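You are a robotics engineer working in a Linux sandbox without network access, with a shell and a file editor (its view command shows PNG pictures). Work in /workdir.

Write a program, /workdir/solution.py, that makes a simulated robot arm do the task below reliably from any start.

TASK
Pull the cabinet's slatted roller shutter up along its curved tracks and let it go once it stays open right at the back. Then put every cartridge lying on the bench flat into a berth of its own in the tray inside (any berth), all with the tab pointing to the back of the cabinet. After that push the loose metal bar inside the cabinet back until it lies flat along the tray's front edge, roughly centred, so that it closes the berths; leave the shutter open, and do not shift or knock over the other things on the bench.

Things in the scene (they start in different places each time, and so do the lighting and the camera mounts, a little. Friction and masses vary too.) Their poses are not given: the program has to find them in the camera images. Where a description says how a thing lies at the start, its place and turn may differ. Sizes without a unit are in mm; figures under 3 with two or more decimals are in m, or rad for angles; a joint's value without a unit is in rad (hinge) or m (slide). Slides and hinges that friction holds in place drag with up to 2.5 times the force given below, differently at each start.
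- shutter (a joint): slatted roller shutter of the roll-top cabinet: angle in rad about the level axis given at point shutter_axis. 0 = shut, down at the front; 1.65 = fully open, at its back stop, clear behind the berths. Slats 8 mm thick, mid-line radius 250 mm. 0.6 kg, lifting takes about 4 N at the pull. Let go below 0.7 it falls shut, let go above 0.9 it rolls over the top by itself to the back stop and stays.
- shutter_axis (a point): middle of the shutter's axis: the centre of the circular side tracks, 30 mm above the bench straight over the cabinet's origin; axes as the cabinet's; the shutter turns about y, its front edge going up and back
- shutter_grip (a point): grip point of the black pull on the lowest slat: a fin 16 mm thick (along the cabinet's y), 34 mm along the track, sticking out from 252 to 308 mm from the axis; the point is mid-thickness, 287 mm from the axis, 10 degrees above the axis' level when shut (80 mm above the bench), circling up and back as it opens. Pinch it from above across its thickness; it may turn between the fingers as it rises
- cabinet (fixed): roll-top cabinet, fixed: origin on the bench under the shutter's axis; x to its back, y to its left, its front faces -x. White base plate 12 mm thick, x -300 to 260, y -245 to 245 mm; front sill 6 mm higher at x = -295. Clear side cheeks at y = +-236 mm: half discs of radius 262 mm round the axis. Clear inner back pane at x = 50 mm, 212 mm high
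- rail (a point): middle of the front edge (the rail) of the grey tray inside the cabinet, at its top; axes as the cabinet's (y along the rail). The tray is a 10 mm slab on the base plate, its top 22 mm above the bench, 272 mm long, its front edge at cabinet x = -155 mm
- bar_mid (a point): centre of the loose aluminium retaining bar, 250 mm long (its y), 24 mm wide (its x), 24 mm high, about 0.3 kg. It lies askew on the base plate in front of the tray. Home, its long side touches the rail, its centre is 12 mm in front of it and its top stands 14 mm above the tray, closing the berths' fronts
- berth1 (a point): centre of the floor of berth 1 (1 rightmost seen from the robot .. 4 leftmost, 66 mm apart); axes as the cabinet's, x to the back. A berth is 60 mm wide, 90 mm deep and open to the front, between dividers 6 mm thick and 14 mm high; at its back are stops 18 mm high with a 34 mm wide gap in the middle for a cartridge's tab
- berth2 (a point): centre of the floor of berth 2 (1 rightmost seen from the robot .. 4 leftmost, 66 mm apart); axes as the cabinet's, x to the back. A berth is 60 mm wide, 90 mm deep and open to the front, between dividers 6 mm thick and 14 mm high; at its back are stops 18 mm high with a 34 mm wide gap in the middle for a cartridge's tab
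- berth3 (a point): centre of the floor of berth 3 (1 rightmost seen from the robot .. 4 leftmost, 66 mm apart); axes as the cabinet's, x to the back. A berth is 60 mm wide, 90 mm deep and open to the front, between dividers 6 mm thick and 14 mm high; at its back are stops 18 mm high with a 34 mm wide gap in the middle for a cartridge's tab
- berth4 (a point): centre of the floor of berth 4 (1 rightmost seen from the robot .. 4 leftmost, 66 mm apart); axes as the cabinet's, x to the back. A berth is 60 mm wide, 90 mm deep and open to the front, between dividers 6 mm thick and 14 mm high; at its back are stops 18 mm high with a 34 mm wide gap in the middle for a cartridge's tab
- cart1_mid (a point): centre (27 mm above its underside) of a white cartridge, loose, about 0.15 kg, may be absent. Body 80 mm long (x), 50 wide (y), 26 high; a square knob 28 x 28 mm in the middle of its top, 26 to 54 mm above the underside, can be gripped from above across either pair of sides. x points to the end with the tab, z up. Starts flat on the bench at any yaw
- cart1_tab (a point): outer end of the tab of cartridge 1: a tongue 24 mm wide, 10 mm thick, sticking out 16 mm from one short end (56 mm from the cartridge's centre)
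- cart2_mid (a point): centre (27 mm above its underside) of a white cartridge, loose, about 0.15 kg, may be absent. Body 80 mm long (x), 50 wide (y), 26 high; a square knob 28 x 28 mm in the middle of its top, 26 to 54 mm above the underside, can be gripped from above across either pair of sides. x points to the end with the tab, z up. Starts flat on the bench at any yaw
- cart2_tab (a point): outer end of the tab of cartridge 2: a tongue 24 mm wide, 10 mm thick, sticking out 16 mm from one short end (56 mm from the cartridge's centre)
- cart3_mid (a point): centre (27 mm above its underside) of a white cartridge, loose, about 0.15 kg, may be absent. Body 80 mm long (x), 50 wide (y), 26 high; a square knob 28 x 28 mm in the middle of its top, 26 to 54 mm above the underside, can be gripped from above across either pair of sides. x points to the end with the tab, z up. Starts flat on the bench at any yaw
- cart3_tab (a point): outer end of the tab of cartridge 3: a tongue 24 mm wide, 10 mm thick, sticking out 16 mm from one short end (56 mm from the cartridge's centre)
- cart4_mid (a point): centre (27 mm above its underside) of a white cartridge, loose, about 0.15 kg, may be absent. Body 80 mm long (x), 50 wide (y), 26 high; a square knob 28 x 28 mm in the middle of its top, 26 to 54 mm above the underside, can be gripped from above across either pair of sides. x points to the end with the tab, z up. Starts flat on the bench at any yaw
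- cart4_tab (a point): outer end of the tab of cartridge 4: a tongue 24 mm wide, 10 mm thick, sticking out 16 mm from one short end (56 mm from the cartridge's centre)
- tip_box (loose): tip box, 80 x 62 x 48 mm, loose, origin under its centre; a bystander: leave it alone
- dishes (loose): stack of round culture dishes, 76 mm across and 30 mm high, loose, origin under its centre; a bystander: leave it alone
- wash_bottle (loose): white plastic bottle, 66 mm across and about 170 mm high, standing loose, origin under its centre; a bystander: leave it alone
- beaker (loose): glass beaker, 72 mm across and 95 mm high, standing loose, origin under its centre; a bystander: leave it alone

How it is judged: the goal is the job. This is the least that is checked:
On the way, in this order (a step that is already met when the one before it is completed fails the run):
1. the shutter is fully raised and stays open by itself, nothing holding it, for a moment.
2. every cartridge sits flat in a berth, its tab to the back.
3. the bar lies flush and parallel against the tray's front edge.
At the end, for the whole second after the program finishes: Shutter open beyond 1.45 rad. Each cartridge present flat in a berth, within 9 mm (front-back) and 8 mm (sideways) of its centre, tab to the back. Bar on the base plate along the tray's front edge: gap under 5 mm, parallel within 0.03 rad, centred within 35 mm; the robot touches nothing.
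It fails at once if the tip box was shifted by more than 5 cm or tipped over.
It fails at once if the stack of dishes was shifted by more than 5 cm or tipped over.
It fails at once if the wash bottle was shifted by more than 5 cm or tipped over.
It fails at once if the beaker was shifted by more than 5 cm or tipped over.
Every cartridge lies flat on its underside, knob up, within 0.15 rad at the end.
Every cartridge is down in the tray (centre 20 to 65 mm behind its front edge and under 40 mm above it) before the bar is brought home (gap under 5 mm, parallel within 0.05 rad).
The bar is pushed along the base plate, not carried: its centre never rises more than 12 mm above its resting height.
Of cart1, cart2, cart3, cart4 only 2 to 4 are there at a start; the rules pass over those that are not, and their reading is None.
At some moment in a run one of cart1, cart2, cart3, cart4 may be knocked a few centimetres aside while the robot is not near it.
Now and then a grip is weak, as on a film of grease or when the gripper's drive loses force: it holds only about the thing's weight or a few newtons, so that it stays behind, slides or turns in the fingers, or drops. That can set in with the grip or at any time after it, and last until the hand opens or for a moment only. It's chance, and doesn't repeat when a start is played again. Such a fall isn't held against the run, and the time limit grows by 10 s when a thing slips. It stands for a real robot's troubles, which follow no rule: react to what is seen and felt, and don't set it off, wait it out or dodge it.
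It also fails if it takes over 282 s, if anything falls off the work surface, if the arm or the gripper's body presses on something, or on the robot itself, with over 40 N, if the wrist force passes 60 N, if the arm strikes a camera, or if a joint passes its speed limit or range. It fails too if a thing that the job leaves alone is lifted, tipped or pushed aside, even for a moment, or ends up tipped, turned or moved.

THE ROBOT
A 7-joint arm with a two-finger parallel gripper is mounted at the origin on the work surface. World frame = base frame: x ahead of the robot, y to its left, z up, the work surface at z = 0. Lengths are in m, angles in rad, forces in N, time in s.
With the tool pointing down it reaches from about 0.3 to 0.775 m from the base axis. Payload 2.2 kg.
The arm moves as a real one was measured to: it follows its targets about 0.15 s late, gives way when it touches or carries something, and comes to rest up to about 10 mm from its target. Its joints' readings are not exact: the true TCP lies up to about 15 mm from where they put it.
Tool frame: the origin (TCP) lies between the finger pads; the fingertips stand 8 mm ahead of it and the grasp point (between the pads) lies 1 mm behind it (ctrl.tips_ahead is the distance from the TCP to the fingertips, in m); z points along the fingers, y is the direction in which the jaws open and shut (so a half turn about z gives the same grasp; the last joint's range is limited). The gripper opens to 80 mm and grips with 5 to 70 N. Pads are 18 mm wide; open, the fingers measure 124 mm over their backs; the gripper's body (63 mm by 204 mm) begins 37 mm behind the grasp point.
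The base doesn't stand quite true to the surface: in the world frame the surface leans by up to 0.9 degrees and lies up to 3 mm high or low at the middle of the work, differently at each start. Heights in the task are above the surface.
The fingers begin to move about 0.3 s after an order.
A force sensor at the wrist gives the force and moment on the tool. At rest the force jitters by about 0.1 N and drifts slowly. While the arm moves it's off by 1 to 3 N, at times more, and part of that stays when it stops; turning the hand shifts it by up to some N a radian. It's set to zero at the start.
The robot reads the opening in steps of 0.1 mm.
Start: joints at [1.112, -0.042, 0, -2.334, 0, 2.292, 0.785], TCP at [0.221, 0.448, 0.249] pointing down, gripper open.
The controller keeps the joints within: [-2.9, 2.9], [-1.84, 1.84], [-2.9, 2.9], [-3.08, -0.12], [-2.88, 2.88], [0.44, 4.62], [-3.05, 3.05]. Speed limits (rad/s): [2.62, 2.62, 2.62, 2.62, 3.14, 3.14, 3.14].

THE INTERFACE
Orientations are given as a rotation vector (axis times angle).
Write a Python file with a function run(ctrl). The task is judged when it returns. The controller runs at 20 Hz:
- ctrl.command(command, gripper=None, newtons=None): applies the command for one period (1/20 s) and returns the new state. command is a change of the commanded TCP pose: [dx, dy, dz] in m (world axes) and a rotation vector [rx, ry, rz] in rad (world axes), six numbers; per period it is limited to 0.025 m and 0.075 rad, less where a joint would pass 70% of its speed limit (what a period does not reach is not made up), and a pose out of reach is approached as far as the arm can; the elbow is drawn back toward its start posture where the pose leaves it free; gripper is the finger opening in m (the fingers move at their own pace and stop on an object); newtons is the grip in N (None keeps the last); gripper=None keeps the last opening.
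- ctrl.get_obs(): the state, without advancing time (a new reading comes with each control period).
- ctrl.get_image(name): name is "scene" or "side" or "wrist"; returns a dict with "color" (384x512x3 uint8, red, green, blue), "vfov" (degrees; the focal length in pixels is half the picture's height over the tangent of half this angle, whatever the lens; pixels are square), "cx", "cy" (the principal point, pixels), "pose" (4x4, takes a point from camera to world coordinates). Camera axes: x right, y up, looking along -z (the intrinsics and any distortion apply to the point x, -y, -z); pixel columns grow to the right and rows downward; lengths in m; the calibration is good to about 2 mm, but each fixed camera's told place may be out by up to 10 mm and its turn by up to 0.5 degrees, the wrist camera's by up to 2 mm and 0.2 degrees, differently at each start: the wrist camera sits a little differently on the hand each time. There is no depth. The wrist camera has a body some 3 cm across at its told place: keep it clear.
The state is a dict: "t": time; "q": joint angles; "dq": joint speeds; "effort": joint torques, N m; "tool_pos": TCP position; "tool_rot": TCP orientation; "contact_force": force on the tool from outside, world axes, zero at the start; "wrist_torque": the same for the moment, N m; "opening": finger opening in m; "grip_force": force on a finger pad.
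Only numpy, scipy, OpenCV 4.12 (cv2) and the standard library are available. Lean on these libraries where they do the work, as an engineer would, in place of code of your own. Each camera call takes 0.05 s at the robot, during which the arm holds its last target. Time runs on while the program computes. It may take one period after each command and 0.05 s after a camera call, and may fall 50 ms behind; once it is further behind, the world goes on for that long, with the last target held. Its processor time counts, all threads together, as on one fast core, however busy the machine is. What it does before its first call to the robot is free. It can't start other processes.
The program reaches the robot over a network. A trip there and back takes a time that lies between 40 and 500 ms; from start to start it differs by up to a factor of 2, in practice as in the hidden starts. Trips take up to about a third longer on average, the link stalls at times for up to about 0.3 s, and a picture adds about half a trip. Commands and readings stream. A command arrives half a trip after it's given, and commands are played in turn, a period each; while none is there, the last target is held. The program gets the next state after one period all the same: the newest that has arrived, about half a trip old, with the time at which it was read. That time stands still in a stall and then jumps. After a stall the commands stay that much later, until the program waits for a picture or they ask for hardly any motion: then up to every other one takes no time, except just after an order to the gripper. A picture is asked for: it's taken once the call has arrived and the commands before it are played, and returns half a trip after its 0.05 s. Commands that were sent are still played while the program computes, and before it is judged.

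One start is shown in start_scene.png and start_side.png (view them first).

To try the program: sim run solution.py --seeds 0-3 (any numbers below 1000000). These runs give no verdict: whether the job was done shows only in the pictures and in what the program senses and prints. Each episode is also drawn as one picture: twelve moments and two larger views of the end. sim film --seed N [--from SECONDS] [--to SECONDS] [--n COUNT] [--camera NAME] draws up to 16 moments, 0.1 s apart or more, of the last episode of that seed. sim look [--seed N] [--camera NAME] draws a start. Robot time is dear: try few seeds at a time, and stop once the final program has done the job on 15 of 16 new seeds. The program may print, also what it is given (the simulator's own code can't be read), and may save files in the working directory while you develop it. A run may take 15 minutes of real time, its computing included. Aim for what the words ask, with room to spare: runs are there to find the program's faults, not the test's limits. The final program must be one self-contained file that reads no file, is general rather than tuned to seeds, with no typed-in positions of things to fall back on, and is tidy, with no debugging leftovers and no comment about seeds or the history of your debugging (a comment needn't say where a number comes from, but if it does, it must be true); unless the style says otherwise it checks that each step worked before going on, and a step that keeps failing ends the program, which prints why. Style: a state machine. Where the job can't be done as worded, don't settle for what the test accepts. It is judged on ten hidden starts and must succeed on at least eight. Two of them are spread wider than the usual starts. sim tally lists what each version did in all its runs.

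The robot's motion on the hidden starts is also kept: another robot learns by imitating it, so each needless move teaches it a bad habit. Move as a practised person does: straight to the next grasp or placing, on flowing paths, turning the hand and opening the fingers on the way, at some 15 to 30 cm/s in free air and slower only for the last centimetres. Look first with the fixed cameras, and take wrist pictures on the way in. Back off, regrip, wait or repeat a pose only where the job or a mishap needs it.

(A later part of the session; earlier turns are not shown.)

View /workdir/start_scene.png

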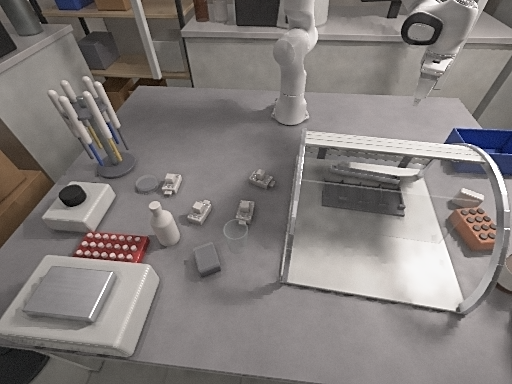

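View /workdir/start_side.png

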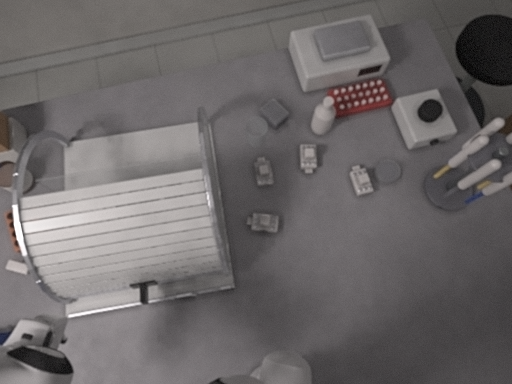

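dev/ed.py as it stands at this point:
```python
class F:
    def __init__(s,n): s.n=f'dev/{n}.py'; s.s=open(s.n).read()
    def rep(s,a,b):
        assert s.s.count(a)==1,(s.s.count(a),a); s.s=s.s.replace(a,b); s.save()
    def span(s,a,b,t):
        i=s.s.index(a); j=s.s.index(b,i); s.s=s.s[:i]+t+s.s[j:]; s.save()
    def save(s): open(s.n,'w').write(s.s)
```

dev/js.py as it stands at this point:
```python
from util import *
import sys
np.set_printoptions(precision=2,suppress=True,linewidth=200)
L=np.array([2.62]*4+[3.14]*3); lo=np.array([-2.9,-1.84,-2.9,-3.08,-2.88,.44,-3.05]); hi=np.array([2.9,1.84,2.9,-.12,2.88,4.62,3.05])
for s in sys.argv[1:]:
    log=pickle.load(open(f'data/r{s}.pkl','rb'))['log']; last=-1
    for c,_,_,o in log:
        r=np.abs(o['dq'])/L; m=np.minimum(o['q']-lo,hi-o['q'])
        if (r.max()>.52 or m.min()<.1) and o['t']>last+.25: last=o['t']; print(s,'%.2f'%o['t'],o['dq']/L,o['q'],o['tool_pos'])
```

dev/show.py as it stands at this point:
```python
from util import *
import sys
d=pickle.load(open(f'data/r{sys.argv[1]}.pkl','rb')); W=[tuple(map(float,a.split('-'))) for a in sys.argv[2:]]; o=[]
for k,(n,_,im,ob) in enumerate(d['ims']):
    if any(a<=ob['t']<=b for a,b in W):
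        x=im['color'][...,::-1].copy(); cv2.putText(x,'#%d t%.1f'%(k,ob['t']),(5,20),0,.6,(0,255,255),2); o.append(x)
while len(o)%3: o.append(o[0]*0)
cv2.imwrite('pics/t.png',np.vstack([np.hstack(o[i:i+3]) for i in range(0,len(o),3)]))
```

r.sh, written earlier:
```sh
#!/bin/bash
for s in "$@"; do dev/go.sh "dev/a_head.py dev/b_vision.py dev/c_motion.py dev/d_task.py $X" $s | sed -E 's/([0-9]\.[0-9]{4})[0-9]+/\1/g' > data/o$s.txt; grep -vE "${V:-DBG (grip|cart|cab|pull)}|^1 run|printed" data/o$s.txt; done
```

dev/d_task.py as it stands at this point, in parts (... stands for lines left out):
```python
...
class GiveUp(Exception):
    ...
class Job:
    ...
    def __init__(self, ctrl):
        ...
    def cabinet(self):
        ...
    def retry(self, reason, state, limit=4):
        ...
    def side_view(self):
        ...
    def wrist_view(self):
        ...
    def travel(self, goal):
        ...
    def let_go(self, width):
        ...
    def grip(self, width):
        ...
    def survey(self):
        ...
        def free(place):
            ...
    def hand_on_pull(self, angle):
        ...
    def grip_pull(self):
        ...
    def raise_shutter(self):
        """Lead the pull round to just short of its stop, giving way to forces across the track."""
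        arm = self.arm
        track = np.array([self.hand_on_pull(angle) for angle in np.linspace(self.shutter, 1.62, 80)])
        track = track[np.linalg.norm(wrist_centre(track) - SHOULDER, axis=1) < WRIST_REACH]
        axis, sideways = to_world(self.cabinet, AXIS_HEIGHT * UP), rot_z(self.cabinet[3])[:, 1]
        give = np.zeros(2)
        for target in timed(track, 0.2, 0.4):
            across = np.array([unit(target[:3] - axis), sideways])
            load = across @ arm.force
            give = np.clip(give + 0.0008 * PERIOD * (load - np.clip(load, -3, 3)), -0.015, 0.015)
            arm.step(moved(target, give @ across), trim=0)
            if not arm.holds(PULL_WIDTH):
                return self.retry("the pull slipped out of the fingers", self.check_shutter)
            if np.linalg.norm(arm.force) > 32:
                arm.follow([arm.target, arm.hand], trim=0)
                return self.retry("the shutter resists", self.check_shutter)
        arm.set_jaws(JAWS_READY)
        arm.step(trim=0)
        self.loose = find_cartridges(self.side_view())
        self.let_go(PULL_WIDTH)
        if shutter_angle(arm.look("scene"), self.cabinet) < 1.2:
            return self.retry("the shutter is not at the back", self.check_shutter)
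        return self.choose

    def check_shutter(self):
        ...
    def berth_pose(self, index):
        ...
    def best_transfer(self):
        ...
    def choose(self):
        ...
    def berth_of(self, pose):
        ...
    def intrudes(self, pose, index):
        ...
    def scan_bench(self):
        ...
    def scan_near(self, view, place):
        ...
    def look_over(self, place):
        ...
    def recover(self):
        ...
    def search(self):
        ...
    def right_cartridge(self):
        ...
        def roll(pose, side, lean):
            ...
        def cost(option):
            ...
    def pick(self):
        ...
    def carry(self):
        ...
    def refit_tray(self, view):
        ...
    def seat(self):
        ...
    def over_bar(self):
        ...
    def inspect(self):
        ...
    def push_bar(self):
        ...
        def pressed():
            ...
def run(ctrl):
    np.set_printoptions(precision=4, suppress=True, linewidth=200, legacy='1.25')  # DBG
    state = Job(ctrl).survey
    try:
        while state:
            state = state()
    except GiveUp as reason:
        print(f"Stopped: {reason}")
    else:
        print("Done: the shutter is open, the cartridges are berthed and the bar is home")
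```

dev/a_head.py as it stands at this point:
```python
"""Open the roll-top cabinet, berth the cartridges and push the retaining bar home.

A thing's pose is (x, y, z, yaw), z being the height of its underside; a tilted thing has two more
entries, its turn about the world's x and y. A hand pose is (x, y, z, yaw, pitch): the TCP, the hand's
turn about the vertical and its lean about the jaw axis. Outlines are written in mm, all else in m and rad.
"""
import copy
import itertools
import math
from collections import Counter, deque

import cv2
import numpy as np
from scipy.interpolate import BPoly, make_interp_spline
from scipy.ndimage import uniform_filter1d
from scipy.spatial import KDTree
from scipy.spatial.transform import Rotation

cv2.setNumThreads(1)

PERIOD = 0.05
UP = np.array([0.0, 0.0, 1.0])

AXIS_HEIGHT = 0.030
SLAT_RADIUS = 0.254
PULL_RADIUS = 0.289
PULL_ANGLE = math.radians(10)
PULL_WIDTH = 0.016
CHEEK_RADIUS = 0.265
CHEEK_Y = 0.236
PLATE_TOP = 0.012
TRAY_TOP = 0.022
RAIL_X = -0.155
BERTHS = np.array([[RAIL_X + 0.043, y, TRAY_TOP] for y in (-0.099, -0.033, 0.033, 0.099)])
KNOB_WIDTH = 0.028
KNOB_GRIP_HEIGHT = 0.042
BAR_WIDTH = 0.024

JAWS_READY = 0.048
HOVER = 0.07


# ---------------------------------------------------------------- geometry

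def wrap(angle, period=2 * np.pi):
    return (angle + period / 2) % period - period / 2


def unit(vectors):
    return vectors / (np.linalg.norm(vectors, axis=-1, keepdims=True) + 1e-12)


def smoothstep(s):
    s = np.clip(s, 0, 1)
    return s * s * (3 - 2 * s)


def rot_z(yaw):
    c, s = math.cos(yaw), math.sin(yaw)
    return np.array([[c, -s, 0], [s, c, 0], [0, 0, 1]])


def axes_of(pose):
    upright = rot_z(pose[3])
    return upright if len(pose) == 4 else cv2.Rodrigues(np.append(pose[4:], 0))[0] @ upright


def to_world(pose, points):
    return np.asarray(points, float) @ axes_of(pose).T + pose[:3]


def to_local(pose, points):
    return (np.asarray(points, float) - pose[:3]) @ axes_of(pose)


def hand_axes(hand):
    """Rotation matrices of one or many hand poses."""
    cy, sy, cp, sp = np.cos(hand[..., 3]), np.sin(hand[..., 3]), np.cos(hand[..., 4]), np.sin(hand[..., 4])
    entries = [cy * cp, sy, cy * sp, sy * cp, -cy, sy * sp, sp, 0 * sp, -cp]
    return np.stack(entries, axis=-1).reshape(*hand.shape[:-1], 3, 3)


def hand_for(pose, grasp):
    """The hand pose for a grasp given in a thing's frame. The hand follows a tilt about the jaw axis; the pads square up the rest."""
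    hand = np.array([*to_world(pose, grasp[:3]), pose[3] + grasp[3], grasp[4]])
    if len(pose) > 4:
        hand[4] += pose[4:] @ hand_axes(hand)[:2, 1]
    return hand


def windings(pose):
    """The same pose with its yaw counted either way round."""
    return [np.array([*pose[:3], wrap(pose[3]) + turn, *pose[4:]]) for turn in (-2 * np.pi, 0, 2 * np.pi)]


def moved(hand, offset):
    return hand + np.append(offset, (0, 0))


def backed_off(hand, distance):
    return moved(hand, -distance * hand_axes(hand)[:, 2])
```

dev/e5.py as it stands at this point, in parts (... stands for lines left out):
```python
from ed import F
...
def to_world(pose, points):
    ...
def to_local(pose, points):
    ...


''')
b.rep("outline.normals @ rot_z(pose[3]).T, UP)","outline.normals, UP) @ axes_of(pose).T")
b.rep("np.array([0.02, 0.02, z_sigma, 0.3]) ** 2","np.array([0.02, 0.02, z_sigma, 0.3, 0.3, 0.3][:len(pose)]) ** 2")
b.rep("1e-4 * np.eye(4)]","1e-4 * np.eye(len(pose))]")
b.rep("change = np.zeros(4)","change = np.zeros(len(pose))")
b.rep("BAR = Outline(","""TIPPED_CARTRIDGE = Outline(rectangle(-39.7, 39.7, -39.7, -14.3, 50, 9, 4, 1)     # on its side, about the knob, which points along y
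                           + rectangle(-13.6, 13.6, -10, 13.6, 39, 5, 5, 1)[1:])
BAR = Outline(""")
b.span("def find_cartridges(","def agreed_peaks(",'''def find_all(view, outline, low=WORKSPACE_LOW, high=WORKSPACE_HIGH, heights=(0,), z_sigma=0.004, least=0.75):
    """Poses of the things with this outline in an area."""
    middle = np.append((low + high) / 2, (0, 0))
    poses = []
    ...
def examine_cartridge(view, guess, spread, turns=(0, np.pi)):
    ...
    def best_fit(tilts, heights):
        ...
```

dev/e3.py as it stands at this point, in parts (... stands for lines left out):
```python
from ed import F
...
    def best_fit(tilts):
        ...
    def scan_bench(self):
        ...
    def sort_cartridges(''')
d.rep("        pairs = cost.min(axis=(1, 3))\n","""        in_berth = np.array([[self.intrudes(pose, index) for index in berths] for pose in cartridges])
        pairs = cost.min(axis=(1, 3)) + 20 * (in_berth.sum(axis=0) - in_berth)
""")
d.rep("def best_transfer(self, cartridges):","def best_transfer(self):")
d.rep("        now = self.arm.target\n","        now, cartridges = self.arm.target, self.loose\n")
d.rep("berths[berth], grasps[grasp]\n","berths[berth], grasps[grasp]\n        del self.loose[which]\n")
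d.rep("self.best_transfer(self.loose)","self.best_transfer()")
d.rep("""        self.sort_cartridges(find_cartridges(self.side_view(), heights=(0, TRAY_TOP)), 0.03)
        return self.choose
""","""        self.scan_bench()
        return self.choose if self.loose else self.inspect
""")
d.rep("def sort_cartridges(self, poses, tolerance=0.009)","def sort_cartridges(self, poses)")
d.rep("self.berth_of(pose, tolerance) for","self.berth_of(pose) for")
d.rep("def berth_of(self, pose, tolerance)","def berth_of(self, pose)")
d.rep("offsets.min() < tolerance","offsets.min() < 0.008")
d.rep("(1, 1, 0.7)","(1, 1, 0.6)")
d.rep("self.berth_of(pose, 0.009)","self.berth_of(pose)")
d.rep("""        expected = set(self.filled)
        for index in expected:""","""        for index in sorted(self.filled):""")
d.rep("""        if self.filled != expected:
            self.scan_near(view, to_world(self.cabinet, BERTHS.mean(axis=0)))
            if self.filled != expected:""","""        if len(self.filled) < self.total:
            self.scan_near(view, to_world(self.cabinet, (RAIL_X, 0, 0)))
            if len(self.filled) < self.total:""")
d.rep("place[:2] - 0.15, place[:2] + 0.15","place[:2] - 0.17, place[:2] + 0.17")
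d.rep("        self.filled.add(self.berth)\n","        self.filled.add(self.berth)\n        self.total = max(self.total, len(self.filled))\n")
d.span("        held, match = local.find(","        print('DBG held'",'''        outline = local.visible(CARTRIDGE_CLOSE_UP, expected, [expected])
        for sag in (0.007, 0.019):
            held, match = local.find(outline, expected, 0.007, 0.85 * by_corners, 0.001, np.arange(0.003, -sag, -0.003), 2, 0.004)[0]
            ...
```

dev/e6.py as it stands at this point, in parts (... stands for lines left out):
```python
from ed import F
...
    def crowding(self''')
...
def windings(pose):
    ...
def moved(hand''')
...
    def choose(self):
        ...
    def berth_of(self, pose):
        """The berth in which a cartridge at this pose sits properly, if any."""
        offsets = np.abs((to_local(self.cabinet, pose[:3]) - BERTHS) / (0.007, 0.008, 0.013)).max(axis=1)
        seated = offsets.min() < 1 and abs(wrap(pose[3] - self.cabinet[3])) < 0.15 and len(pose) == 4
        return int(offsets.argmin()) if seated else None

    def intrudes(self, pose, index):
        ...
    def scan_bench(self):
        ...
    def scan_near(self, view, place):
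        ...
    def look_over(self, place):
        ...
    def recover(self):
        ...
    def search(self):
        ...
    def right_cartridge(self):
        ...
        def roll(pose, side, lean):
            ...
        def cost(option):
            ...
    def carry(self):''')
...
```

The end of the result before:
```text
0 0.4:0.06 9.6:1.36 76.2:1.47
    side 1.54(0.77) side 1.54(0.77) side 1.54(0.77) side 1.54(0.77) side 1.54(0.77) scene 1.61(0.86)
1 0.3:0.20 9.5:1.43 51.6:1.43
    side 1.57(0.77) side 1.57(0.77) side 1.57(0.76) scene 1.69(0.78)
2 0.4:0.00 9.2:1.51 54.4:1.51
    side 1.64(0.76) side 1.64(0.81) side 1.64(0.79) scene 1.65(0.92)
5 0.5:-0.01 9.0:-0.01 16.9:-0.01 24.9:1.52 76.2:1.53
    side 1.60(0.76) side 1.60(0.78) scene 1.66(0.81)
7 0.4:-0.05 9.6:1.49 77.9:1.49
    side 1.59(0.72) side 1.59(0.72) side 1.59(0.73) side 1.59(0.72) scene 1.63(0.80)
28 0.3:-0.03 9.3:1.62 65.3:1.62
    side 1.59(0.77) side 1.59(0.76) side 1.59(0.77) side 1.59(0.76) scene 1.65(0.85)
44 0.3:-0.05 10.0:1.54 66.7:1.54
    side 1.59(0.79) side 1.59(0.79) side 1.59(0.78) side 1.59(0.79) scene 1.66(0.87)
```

```bash
cd /workdir && cat > dev/e11.py <<'E'
from ed import F
d=F('d_task'); b=F('b_vision'); a=F('a_head'); c=F('c_motion')
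d.rep('''        if shutter_angle(self.scene_view(), self.cabinet) < 1.2:
            raise GiveUp("the shutter has not stayed open")
        return None
''','''        view = self.scene_view().in_frame(*pull_frame(self.cabinet, SHUTTER_OPEN))
        offset, match = view.find(PULL, np.zeros(4), np.array([0.08, 0.025]), 0, 0.002, count=2, z_sigma=0.003)[0]
        if match < 0.6 or offset[0] < -0.15 * SLAT_RADIUS:
            raise GiveUp("the shutter has not stayed at its back stop")
        print(f"Done: shutter open, {len(self.filled)} cartridges berthed, "
              f"bar {1000 * max(-x, 0):.0f} mm from the rail and {1000 * abs(y):.0f} mm off centre")
        return None
''')
d.rep('''    else:
        print("Done: the shutter is open, the cartridges are berthed and the bar is home")''','')
a.rep("AXIS_HEIGHT = 0.030\n","SHUTTER_OPEN = 1.65\nAXIS_HEIGHT = 0.030\n")
d.rep("self.shutter, 1.62, 80","self.shutter, SHUTTER_OPEN - 0.03, 80")
d.rep('''        ok = self.grip(KNOB_WIDTH, self.knob_span)
        print('DBG grip', arm.hand - goal, arm.obs['opening'], arm.obs['grip_force'], arm.force)
        if not ok:''','''        if not self.grip(KNOB_WIDTH, self.knob_span):''')
E
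python dev/e11.py; cat > dev/build.sh <<'E'
cat dev/a_head.py dev/b_vision.py dev/c_motion.py dev/d_task.py | grep -v DBG | python -c "import sys;print(sys.stdin.read().rstrip())" > solution.py
python - <<'P'
import re,ast
s=open('solution.py').read(); t=ast.parse(s)
from collections import Counter
n=Counter(re.findall(r'[A-Za-z_]\w*',s))
defs=[x.name for x in ast.walk(t) if isinstance(x,(ast.FunctionDef,ast.ClassDef))]+[x.id for x in ast.walk(t) if isinstance(x,ast.Name) and isinstance(x.ctx,ast.Store)]+[a.asname or a.name for x in ast.walk(t) if isinstance(x,(ast.Import,ast.ImportFrom)) for a in x.names]
print('unused',{d for d in defs if n[d]<2})
import builtins
args=[a.arg for a in ast.walk(t) if isinstance(a,ast.arg)]
print('undefined',{x.id for x in ast.walk(t) if isinstance(x,ast.Name)}-set(defs)-set(args)-set(dir(builtins)))
attrs={x.attr for x in ast.walk(t) if isinstance(x,ast.Attribute) and isinstance(x.ctx,ast.Store)}
print('attrs',{x.attr for x in ast.walk(t) if isinstance(x,ast.Attribute) and isinstance(x.value,ast.Name) and x.value.id in('self','arm','view','room')}-attrs-set(defs))
for i,l in enumerate(s.split('\n')):
    if len(l)>130: print(i+1,len(l),l.strip()[:70])
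P
E
bash dev/build.sh; wc -l solution.py
```

```text
unused {'run'}
undefined set()
attrs set()
94 134 """The hand pose for a grasp given in a thing's frame. The hand follow
173 132 TIPPED_CARTRIDGE = Outline(rectangle(-39.7, 39.7, -39.7, -14.3, 50, 9,
390 133 offset, _ = view.in_frame(pose[:3], axes_of(pose)).find(coarse, np.zer
491 133 + [(side * x, y, -0.051, 0.014) for side in (1, -1) for x, y in ((0.01
1145 133 held, match = local.find(outline, expected, 0.007, 0.85 * by_corners, 
1260 solution.py
```

```bash
cd /workdir && cat > dev/e12.py <<'E'
from ed import F
d=F('d_task'); b=F('b_vision'); a=F('a_head'); c=F('c_motion')
a.rep("frame. The hand follows a tilt about the jaw axis; the pads","frame. The hand follows a tilt about the jaw axis;\n    the closing pads")
b.rep("     # on its side, about the knob, which points along y","     # on its side, about the knob")
b.rep("            offset, _ = view.in_frame(pose[:3], axes_of(pose)).find(","            local = view.in_frame(pose[:3], axes_of(pose))\n            offset, _ = local.find(")
c.rep("for side in (1, -1) for x, y in ((0.012","for side in (1, -1)\n       for x, y in ((0.012")
d.rep("            held, match = local.find(outline, expected, 0.007, 0.85 * by_corners, 0.001, np.arange(0.003, -sag, -0.003),","            heights = np.arange(0.003, -sag, -0.003)\n            held, match = local.find(outline, expected, 0.007, 0.85 * by_corners, 0.001, heights,")
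E
python dev/e12.py; bash dev/build.sh; V='DBG (cab|grip|cart|pull)' dev/r.sh 100 101 102 103 | cut -c1-200
```

```text
unused {'run'}
undefined set()
attrs set()
seed 100: ran (65.94 s, 1.83 s of it while the program computed)
  peaks (forces smoothed over 0.04 s; joint_speed as a share of its limit): {'wrist_N': 15.62, 'joint_speed': 0.47}
    DBG choice [ 0.3861 -0.3619  0.0002 -1.388 ] 1 [3.1416 0.    ] 0.0986 [0.2355, 0.2077]
    DBG held [-0.0002 -0.0006 -0.0004 -0.0011] 0.8125 0.0278
    DBG tray [ 0.0017 -0.0069 -0.002   0.0022] 0.8297
    DBG seat [ 0.0007 -0.0003  0.0001  0.0023 -0.0037] [-2.1032 -0.0563  5.0092]
    DBG choice [ 0.5009 -0.1134  0.0002  0.7905] 2 [0.   0.14] 0.2919 [0.0299, 0.1779]
    DBG held [-0.0027 -0.0001 -0.0006 -0.0115] 0.8231 0.0278
    DBG tray [ 0.0007  0.0012  0.0009 -0.0003] 0.8296
    DBG seat [ 0.0006 -0.0006  0.0012  0.0041  0.0036] [-2.9844 -1.7709  7.9592]
    DBG choice [ 0.6326 -0.1338  0.0002  0.0624] 3 [1.5708 0.14  ] 0.5400 [0.0327, 0.0374]
    DBG held [-0.0004  0.0006 -0.0012  0.001 ] 0.8142 0.0278
    DBG tray [ 0.0009  0.0026 -0.0001 -0.0093] 0.8230
    DBG seat [ 0.0006 -0.0006 -0.0006 -0.0038 -0.0073] [-2.1962 -0.6562  5.8486]
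    DBG choice [ 0.6726 -0.2131  0.0002 -3.0591] 0 [3.1416 0.35  ] 0.9994 [0.0779, 0.0167]
    DBG held [ 0.0033  0.0001 -0.0025  0.0001] 0.7474 0.0278
    DBG tray [-0.0014 -0.0044 -0.0028  0.0013] 0.9298
    DBG seat [ 0.0002 -0.     -0.0006  0.0005  0.001 ] [-1.2575 -0.1711  4.9105]
    DBG tray [ 0.0011  0.      0.0024 -0.0005] 0.8116
    DBG placed 0 [-0.0013  0.0032  0.0031] -0.0188 [] 0.7943
    DBG placed 1 [0.0008 0.0001 0.0022] 0.0139 [] 0.8682
    DBG placed 2 [ 0.     -0.0018  0.0032] -0.0059 [] 0.8776
    DBG placed 3 [ 0.0027 -0.0011  0.0013] -0.0146 [] 0.8826
    DBG bar [-0.2099 -0.017   0.0116] -0.0831 0.8677
    DBG pushed [-0.002   0.0014  0.0024  0.0019 -0.0212] [-9.8604 -2.2859  5.4861]
    DBG bar end -0.0014 0.0011 0.0046 0.8342
    Done: shutter open, 4 cartridges berthed, bar 1 mm from the rail and 1 mm off centre
seed 100 drawn, picture: /workdir/pics/film_73_100.png
seed 101: ran (41.35 s, 1.52 s of it while the program computed)
  peaks (forces smoothed over 0.04 s; joint_speed as a share of its limit): {'wrist_N': 14.67, 'joint_speed': 0.46}
    DBG choice [ 0.4719 -0.3562  0.0003 -0.5755] 2 [3.1416 0.    ] 0.0120 [0.0755, 0.1638]
    DBG held [-0.0006 -0.0001 -0.0032  0.0032] 0.8289 0.0278
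    DBG tray [ 0.0031 -0.0083  0.004   0.0003] 0.7173
    DBG seat [ 0.0006 -0.0008 -0.0021  0.0125 -0.0015] [-1.2269  0.0478  3.2995]
    DBG choice [ 0.4613 -0.4666  0.0003 -2.3732] 1 [3.1416 0.    ] 0.3364 [0.1638, 0.1569]
    DBG held [-0.0007  0.0001 -0.0008 -0.0042] 0.8642 0.0278
    DBG tray [-0.001  -0.0017 -0.0023 -0.0018] 0.7626
    DBG seat [ 0.0003 -0.0007 -0.0002  0.0019 -0.0008] [-2.8824 -0.4825  6.967 ]
    DBG tray [ 0.0004 -0.0002  0.0005  0.0012] 0.8060
    DBG placed 1 [-0.001  -0.0019  0.0024] 0.0031 [] 0.8664
    DBG placed 2 [-0.0014 -0.003   0.0047] 0.0092 [] 0.8485
    DBG bar [-0.2133  0.0199  0.0121] -0.0249 0.7997
    DBG pushed [-0.0014  0.0039  0.0022 -0.0052 -0.0205] [-9.4399  2.1377  3.5813]
    DBG bar end -0.0009 0.0066 0.0051 0.8748
    Done: shutter open, 2 cartridges berthed, bar 1 mm from the rail and 7 mm off centre
seed 101 drawn, picture: /workdir/pics/film_74_101.png
seed 102: ran (43.46 s, 1.65 s of it while the program computed)
  peaks (forces smoothed over 0.04 s; joint_speed as a share of its limit): {'wrist_N': 15.87, 'joint_speed': 0.55}
    DBG choice [ 0.5996 -0.266   0.     -1.0401] 2 [ 3.1416 -0.07  ] 0.1201 [0.0638, 0.0296]
    DBG near [-0.0094 -0.4462 -0.0025] [-1.0047] 0.8690
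    DBG near [-0.0128 -0.3563 -0.0026] [2.2541] 0.8190
    12.9 s: the cartridge is not where it was; trying again
    DBG choice [ 0.6366 -0.2319  0.0045 -1.0047] 1 [ 3.1416 -0.07  ] 0.2811 [0.0343, 0.0212]
    DBG held [-0.0024  0.0001 -0.      0.0071] 0.6907 0.0278
    DBG tray [ 0.0016 -0.0051 -0.      0.0091] 0.7906
    DBG seat [ 0.0007 -0.0002  0.     -0.0019 -0.0021] [-0.8881  0.6055  3.3748]
    DBG choice [ 0.6352 -0.148   0.0001  2.269 ] 2 [0.   0.42] 0.3990 [0.0352, 0.0440]
    DBG held [ 0.0012  0.0002 -0.0018 -0.0104] 0.8324 0.0278
    DBG tray [-0.0015  0.0034  0.0003  0.0024] 0.7920
    DBG seat [-0.0009 -0.0003  0.0007 -0.0047 -0.001 ] [-2.1237 -1.364   4.3642]
    DBG tray [ 0.0017 -0.0012  0.0004 -0.0026] 0.8342
    DBG placed 1 [ 0.0025 -0.0015  0.0021] -0.0035 [] 0.8994
    DBG placed 2 [ 0.0019 -0.0023  0.0013] -0.0114 [] 0.8552
    DBG bar [-0.2091 -0.0015  0.0111] 0.0143 0.8053
    DBG pushed [-0.001   0.0011  0.002  -0.0055  0.0117] [-9.4058 -1.7863  4.4827]
    DBG bar end 0.0003 0.0022 0.0001 0.8946
    Done: shutter open, 2 cartridges berthed, bar 0 mm from the rail and 2 mm off centre
seed 102 drawn, picture: /workdir/pics/film_75_102.png
seed 103: ran (72.44 s, 2.63 s of it while the program computed)
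  peaks (forces smoothed over 0.04 s; joint_speed as a share of its limit): {'wrist_N': 17.14, 'joint_speed': 0.66}
    DBG choice [ 0.3686 -0.3162  0.0003 -1.1712] 2 [3.1416 0.    ] 0.0810 [0.1838, 0.1882]
    DBG held [ 0.0004 -0.0001 -0.0024 -0.0024] 0.6532 0.0278
    DBG tray [ 0.0033 -0.0054  0.0015  0.0076] 0.8154
    DBG seat [ 0.0007 -0.0003 -0.0006  0.0014 -0.0034] [-0.555   0.1339  1.6282]
    DBG choice [ 0.5716 -0.2828  0.0002  2.0849] 1 [0. 0.] 0.1490 [0.1285, 0.0469]
    DBG held [-0.0009  0.0001 -0.003   0.0036] 0.8400 0.0278
    DBG tray [-0.002  -0.0008  0.0002 -0.0037] 0.7842
    DBG seat [ 0.0006  0.     -0.0021 -0.0006  0.0011] [-1.5617 -0.0446  3.2258]
    DBG choice [ 0.6655 -0.202   0.0002  1.2219] 3 [0. 0.] 0.1704 [0.0556, 0.0355]
    40.1 s: the cartridge slipped out of the fingers; trying again
    DBG near [ 0.0152 -0.4815  0.0043] [1.2308] 0.7969
    DBG near [-0.0988 -0.3935  0.0374] [-2.721] 0.5357
    DBG choice [ 0.6825 -0.2127  0.0085  1.2308] 0 [0.   0.07] 0.1909 [0.0770, 0.0304]
    DBG held [-0.0003 -0.0003 -0.0023 -0.0054] 0.7835 0.0278
    DBG tray [-0.0021 -0.0009 -0.0001 -0.0007] 0.6951
    DBG seat [-0.0003  0.0001 -0.0006 -0.0008  0.0008] [-1.5133  0.2828  3.5979]
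    DBG choice [ 0.421  -0.088   0.0002  0.5713] 3 [0.   0.56] 0.4695 [0.0304, 0.2472]
    DBG held [-0.0042 -0.0002 -0.0053  0.0024] 0.6884 0.0277
    DBG tray [-0.001   0.003   0.0004  0.0025] 0.7968
    DBG seat [ 0.0017  0.0005  0.0009 -0.0026  0.006 ] [-0.3265 -0.3264  1.8444]
    DBG tray [ 0.0023 -0.0009  0.0002 -0.0015] 0.7853
    DBG placed 0 [ 0.0027 -0.0009  0.001 ] -0.0193 [] 0.8393
    DBG placed 1 [ 0.0042 -0.0014  0.0009] -0.0040 [] 0.8308
    DBG placed 2 [ 0.005  -0.006   0.0022] 0.0074 [] 0.8004
    DBG placed 3 [ 0.0037 -0.0019  0.0001] 0.0186 [] 0.7702
    DBG bar [-0.2086 -0.0176  0.01  ] 0.0332 0.7662
    DBG pushed [-0.001  -0.0014  0.0007  0.0028  0.0161] [-9.0332 -2.7041  2.9332]
    DBG bar end -0.0001 -0.0009 -0.0007 0.8356
    Done: shutter open, 4 cartridges berthed, bar 0 mm from the rail and 1 mm off centre
seed 103 drawn, picture: /workdir/pics/film_76_103.png
```

```bash
cd /workdir && cat > dev/e13.py <<'E'
from ed import F
d=F('d_task')
d.rep("        if not self.camera_shift.any() and np.linalg.norm(pose[:2] - self.cartridge[:2]) < 0.022:\n","""        unmoved = np.linalg.norm(self.start_places - self.cartridge[:2], axis=1).min() < 0.002
        if unmoved and not self.camera_shift.any() and math.dist(pose[:2], self.cartridge[:2]) < 0.022:
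""")
d.rep("- BERTHS) / (0.007, 0.008, 0.013))","- BERTHS - (0.001, 0, 0)) / (0.008, 0.008, 0.013))")
E
python dev/e13.py; python dev/js.py 102 103; sim tally | tail -4
```

View /workdir/pics/film_76_103.png

```text
102 31.14 [ 0.01  0.25  0.08  0.13 -0.25  0.2   0.53] [-0.1  -0.14  0.48 -2.72  0.68  2.84 -0.25] [0.42 0.15 0.19]
103 53.34 [ 0.33 -0.   -0.53 -0.04  0.2   0.13 -0.47] [ 0.39 -0.33 -0.53 -2.87  0.11  2.94  0.13] [ 0.42 -0.03  0.21]
103 53.63 [ 0.46 -0.   -0.54  0.01  0.12  0.11 -0.27] [ 0.71 -0.33 -0.94 -2.88  0.26  3.05 -0.21] [ 0.41 -0.06  0.19]
103 57.84 [-0.53  0.    0.52 -0.02 -0.17 -0.19  0.17] [ 0.76 -0.4  -1.09 -2.83  0.37  2.94 -0.57] [ 0.41 -0.09  0.19]
103 59.24 [-0.25  0.3   0.29  0.17 -0.48  0.13  0.6 ] [ 0.3  -0.14  0.18 -2.75  0.08  3.    0.74] [0.42 0.21 0.21]
103 59.54 [ 0.    0.14 -0.05  0.15 -0.52  0.    0.54] [ 0.17  0.02  0.27 -2.63 -0.47  3.05  1.32] [0.44 0.24 0.19]
103 63.51 [-0.34 -0.18  0.33 -0.17  0.45 -0.08 -0.53] [ 0.71  0.44 -0.2  -2.19 -0.98  3.01  2.22] [0.51 0.33 0.11]
version 15, dev/_run.py: 1 runs, on seeds 6; peak wrist force 13 N, highest fall 57 mm, largest shift of a thing to be left alone 0 mm
version 16, dev/_run.py: 1 runs, on seeds 7; peak wrist force 17 N, highest fall 3 mm, largest shift of a thing to be left alone 0 mm
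version 17, dev/_run.py: 4 runs, on seeds 100-103; peak wrist force 17 N, highest fall 0 mm, largest shift of a thing to be left alone 0 mm
The program as it stands hasn't run.
```

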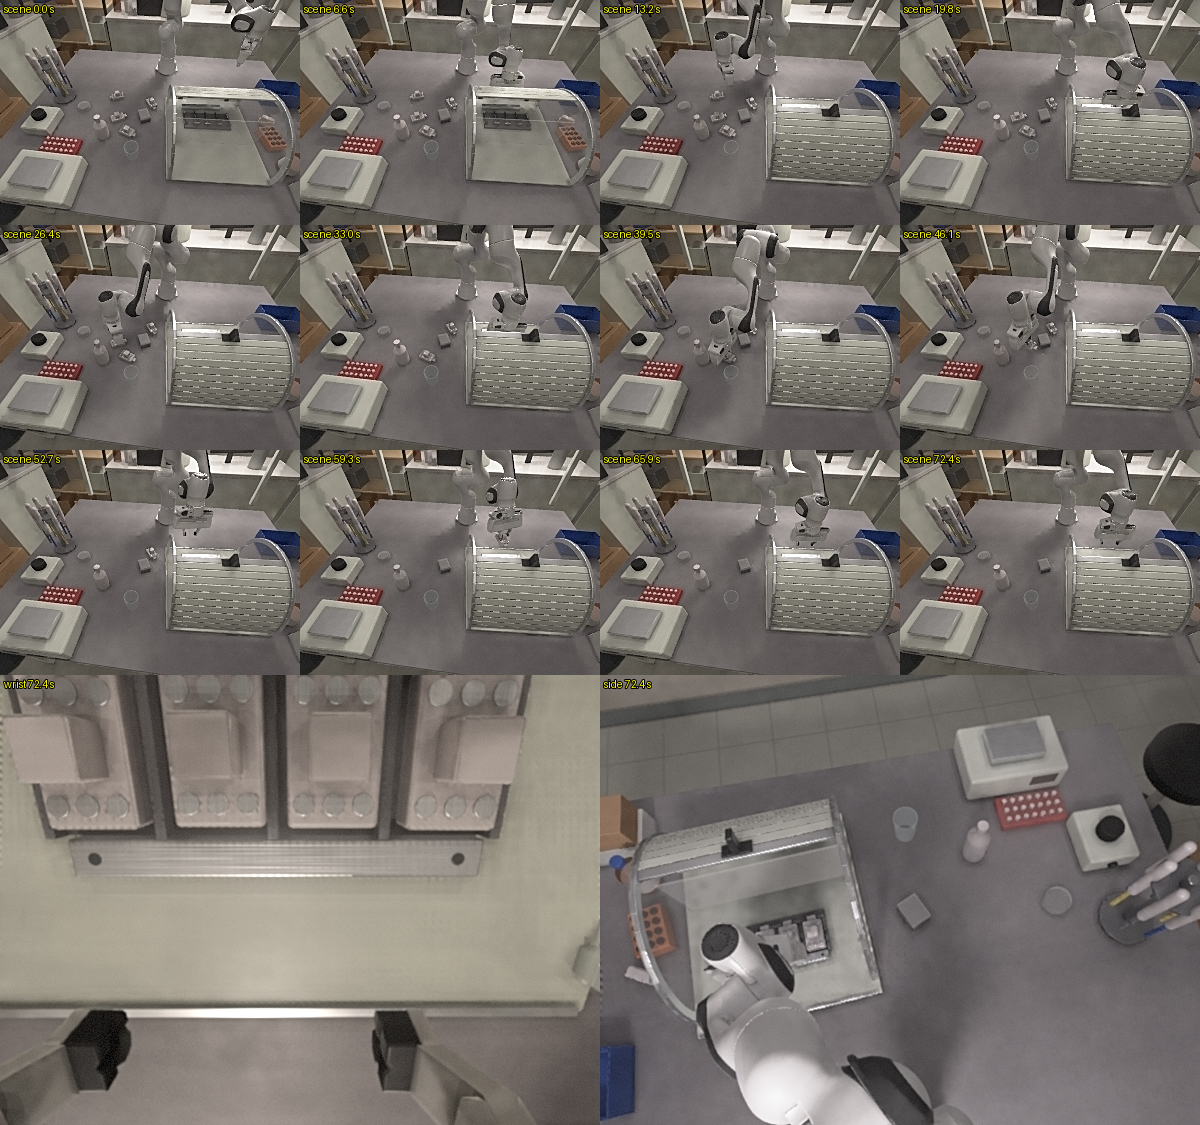

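```bash
cd /workdir && bash dev/build.sh && grep -n "#" solution.py | grep -v -- "----" | cut -c1-170; sim run solution.py --seeds 200-203
```

```text
unused {'run'}
undefined set()
attrs set()
37:SHORT_OF_CENTRE = 0.002      # cartridges are set down this far toward a berth's open front
42:BOTTLE_TIERS = (0.034, 0.112), (0.027, 0.132), (0.017, 0.175)      # radius, height
46:CAMERA_PLACE = np.array([0.0798, 0.0167, -0.084])      # the wrist camera in the tool frame
159:    [(-300, 240, -300, -240, 12, 16, 1), (260, -220, 260, 220, 12, 12, 1),      # base plate
161:     (-20, -200, -20, 220, 283, 12, 0), (-30, 222, -70, 222, 279, 4, 0),        # top slat
163:PULL = Outline(rectangle(-18, 18, -35, 35, 258, 8, 12, -1)      # x along the track, z out from the axis
172:CARTRIDGE_CLOSE_UP = Outline([(*edge[:6], 0) for edge in CARTRIDGE_EDGES]     # may lie in the hand's shadow
174:TIPPED_CARTRIDGE = Outline(rectangle(-39.7, 39.7, -39.7, -14.3, 50, 9, 4, 1)     # on its side, about the knob
179:OPEN_PADS = Outline([(*edge, -1) for edge in (      # as the wrist camera sees them, about the TCP, z away from the tips
490:# Spheres (x, y, z, radius) round the fingers, the gripper's body, the camera and the last link.
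535:        self.posts = np.array(posts)    # upright cylinders: x, y, radius, height
536:        self.equipment = equipment      # points on the outline of large things of unknown height
593:            risk = 8 * self.strain(paths, loaded) + 60 * loaded * np.maximum(paths[..., 2] - 0.125, 0) ** 2      # a load may fall
611:POSE_SCALE = np.array([1, 1, 1, 0.2, 0.35])     # metres of travel that a unit of each pose entry counts for
612:# Joint friction leaves a descending hand short and tipped. This shift and turn, written for a hand
613:# straight ahead of the base, make up for it.
656:    LAG = 6     # periods between giving a target and reading that the arm is there
793:        self.camera_shift = np.zeros(3)     # from the side camera's coordinates to the arm's
797:        self.total = 0                      # how many cartridges there are
798:        self.start_places = None            # where on the bench they were found
799:        self.loose = []                     # poses of those still to be berthed
800:        self.tipped = []                    # poses of those lying on their side
801:        self.filled = set()                 # indices of the berths in use
802:        self.cartridge = None               # the one being moved, ...
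803:        self.grasp = None                   # ... the hand's pose in its frame ...
804:        self.berth = None                   # ... and where it goes
806:        self.blocked = False                # whether the last try at seating one met an obstacle
846:    # -- shutter
932:        self.shutter = 0.0 if angle <= 0.45 else np.clip(angle, 0.7, 0.95)     # between its ends it rests only near its balance
935:    # -- cartridges
957:        # A cartridge held crosswise hides most of the tray; the knob's corners are for places too tight for its sides.
1144:        by_corners = self.knob_span > KNOB_WIDTH + 0.002      # only then can it turn between the pads
1175:        for _ in range(24):     # a cartridge that grazes a divider slides in under light pressure
1193:    # -- bar
seed 200: ran (83.51 s, 12.62 s of it while the program computed)
  peaks (forces smoothed over 0.04 s; joint_speed as a share of its limit): {'wrist_N': 14.4, 'joint_speed': 0.39}
  printed:
    47.9 s: a cartridge does not sit in its berth; trying again
    56.8 s: a cartridge is not seen, upright or on its side; trying again
    65.3 s: a cartridge is not seen, upright or on its side; trying again
    73.8 s: a cartridge is not seen, upright or on its side; trying again
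    Stopped: a cartridge is not seen, upright or on its side
seed 201: ran (66.38 s, 1.74 s of it while the program computed)
  peaks (forces smoothed over 0.04 s; joint_speed as a share of its limit): {'wrist_N': 16.07, 'joint_speed': 0.4}
  printed:
    Done: shutter open, 4 cartridges berthed, bar 0 mm from the rail and 4 mm off centre
seed 202: ran (40.1 s, 1.48 s of it while the program computed)
  peaks (forces smoothed over 0.04 s; joint_speed as a share of its limit): {'wrist_N': 14.48, 'joint_speed': 0.54}
  printed:
    Done: shutter open, 2 cartridges berthed, bar 0 mm from the rail and 1 mm off centre
seed 203: ran (41.53 s, 1.05 s of it while the program computed)
  peaks (forces smoothed over 0.04 s; joint_speed as a share of its limit): {'wrist_N': 16.98, 'joint_speed': 0.59}
  printed:
    Done: shutter open, 2 cartridges berthed, bar 0 mm from the rail and 6 mm off centre
seed 200 drawn, picture: /workdir/pics/film_80_200.png
seed 201 drawn, picture: /workdir/pics/film_80_201.png
seed 202 drawn, picture: /workdir/pics/film_80_202.png
seed 203 drawn, picture: /workdir/pics/film_80_203.png
4 run
```

```bash
cd /workdir && sim film --seed 200 --from 40 --to 53 --n 12 --camera wrist
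```

View /workdir/pics/film_80_200.png

View /workdir/pics/part_3_200.png

```text
picture: /workdir/pics/part_3_200.png
```

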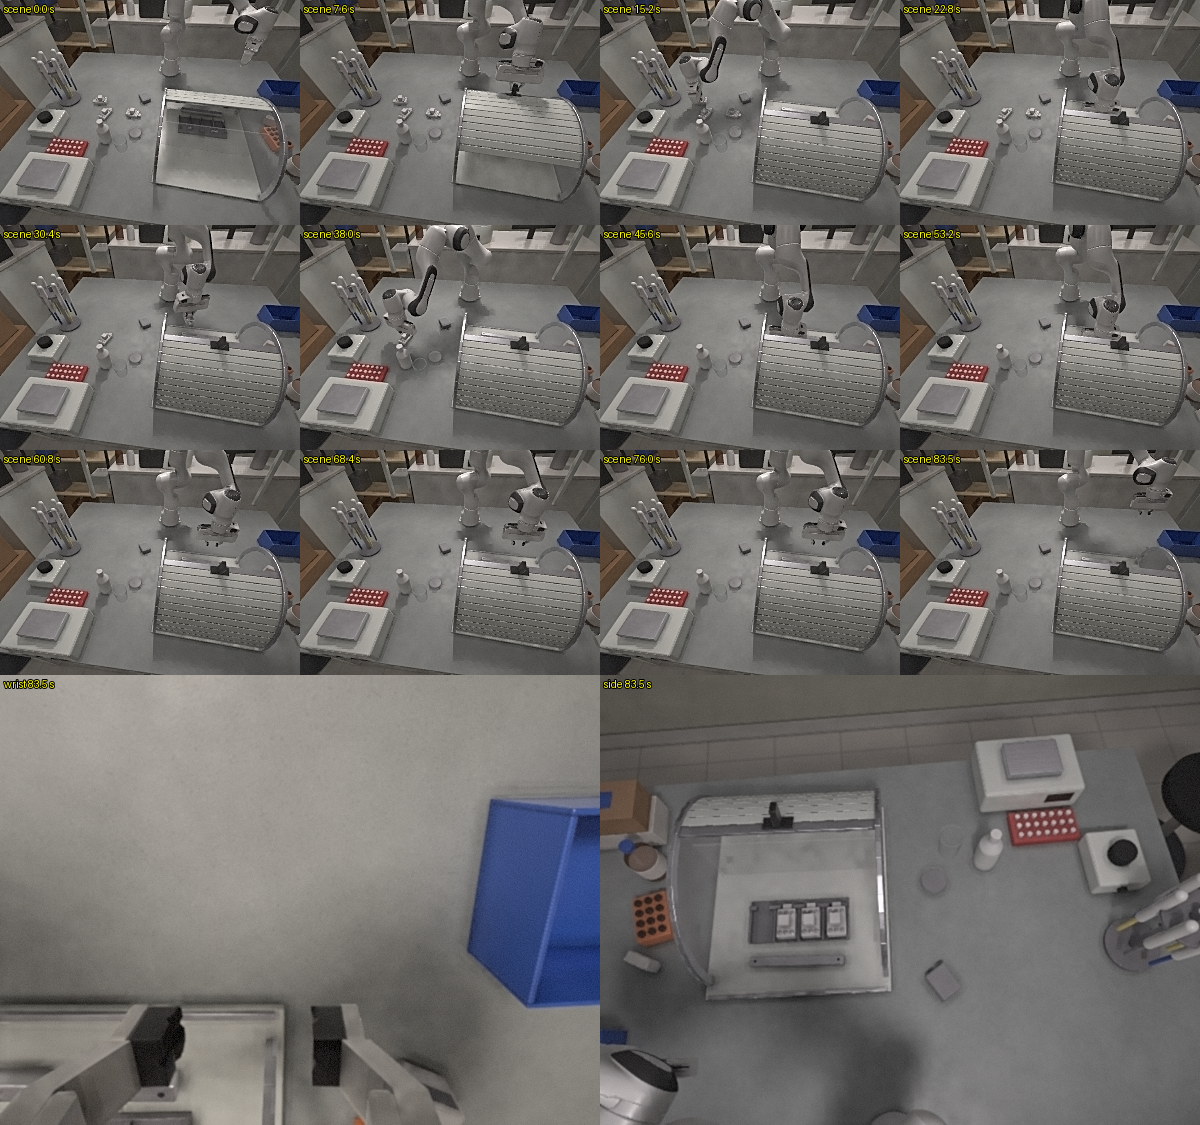

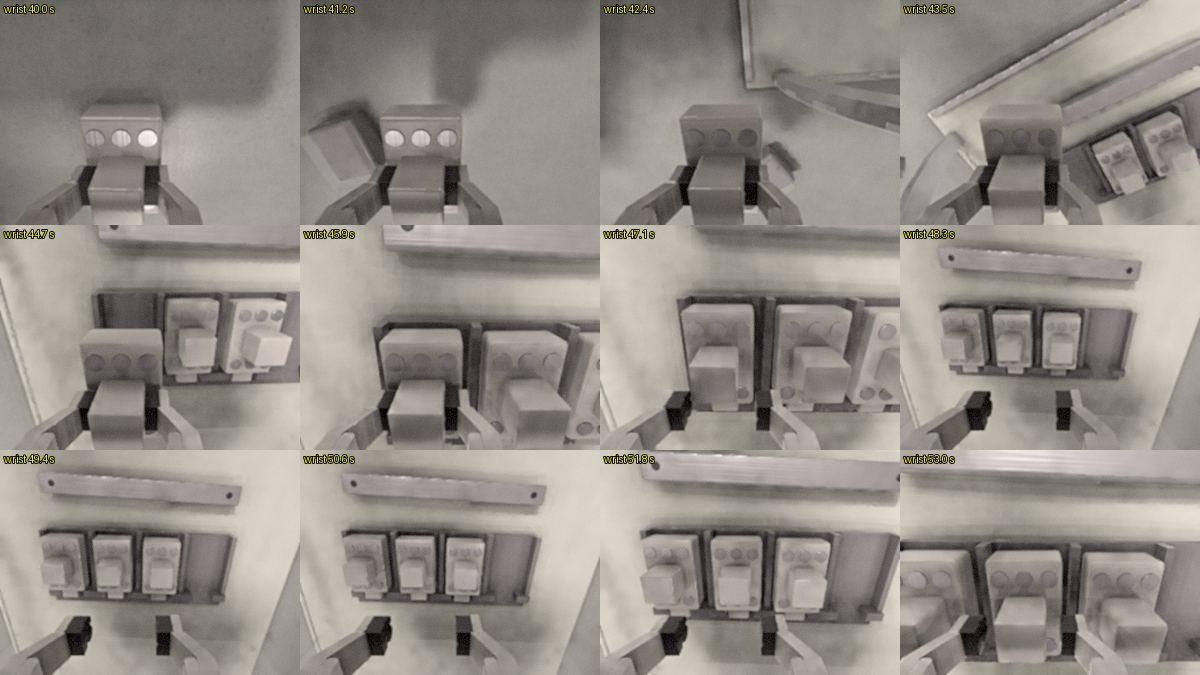

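```bash
cd /workdir && cat > dev/stop.py <<'E'

def _s(self):
    self.look_over(to_world(self.cabinet, (-.21, .06, 0))); self.look_over(to_world(self.cabinet, (-.26, -.16, 0))); raise GiveUp('dev')
Job.search=_s
_i=Job.inspect
def _insp(self):
    r=_i(self); self.wrist_view(); return _s(self)
Job.inspect=_insp
E
X=dev/stop.py dev/r.sh 200 | cut -c1-170; python dev/show.py 200 45-80
```

View /workdir/pics/t.png

```text
seed 200: ran (55.91 s, 4.55 s of it while the program computed)
  peaks (forces smoothed over 0.04 s; joint_speed as a share of its limit): {'wrist_N': 14.49, 'joint_speed': 0.41}
    DBG choice [ 0.4186 -0.4513  0.0003 -1.4375] 1 [3.1416 0.    ] 0.1054 [0.2480, 0.1796]
    DBG held [ 0.002  -0.0001 -0.0026  0.0039] 0.6938 0.0278
    DBG tray [ 0.0022 -0.0071  0.0011  0.0185] 0.7673
    DBG seat [ 0.0004  0.0001 -0.0013  0.0075 -0.0016] [-0.3419 -0.1663  1.8568]
    DBG choice [ 0.515  -0.233   0.0001  1.3663] 2 [0. 0.] 0.1597 [0.0373, 0.0968]
    DBG held [-0.0013 -0.0003 -0.0014  0.0098] 0.8182 0.0278
    DBG tray [ 0.0002  0.0009  0.0005 -0.0049] 0.8152
    DBG seat [ 0.0008 -0.0001 -0.0008  0.0005  0.002 ] [-0.5898  0.2294  3.2519]
    DBG choice [ 0.539  -0.4049  0.0002 -3.4769] 0 [3.1416 0.    ] 0.4484 [0.1775, 0.0852]
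    DBG held [ 0.0009  0.0002  0.0043 -0.0138] 0.6796 0.0278
    DBG tray [-0.0023 -0.0004 -0.0001 -0.0008] 0.8042
    DBG seat [-0.0005 -0.0004  0.0029  0.0168  0.0007] [-2.4828 -0.3609  6.0838]
    DBG tray [ 0.0012 -0.0001  0.0021 -0.0032] 0.8012
    DBG placed 0 [-0.002   0.0019  0.0055] 0.0050 [] 0.7155
    DBG placed 1 [-0.     -0.0008  0.0014] 0.0089 [] 0.8082
    DBG placed 2 [ 0.0002 -0.0017  0.004 ] 0.0078 [] 0.7889
    DBG bar [-0.2113  0.0011  0.0111] -0.0264 0.7421
    DBG near [-0.202   0.0824  0.0361] [4.658] 0.4356
    DBG near [-0.269  -0.0174  0.0454] [4.6652] 0.3819
    DBG near [-0.2687  0.0154  0.0458] [-1.6086] 0.3718
    DBG near [-0.1526  0.101   0.0118] [-0.0715] 0.4000
    DBG near [-0.2055 -0.0322  0.0378] [1.5193] 0.4052
    DBG near [-0.213  -0.0168  0.0471] [-1.6309  0.0117  0.3476] 0.4676
    DBG near [-0.2009 -0.0805 -0.0008] [1.4944] 0.4005
    DBG near [-0.2858 -0.0743  0.0507] [1.5339] 0.3651
    Stopped: dev
seed 200 drawn, picture: /workdir/pics/film_81_200.png
```

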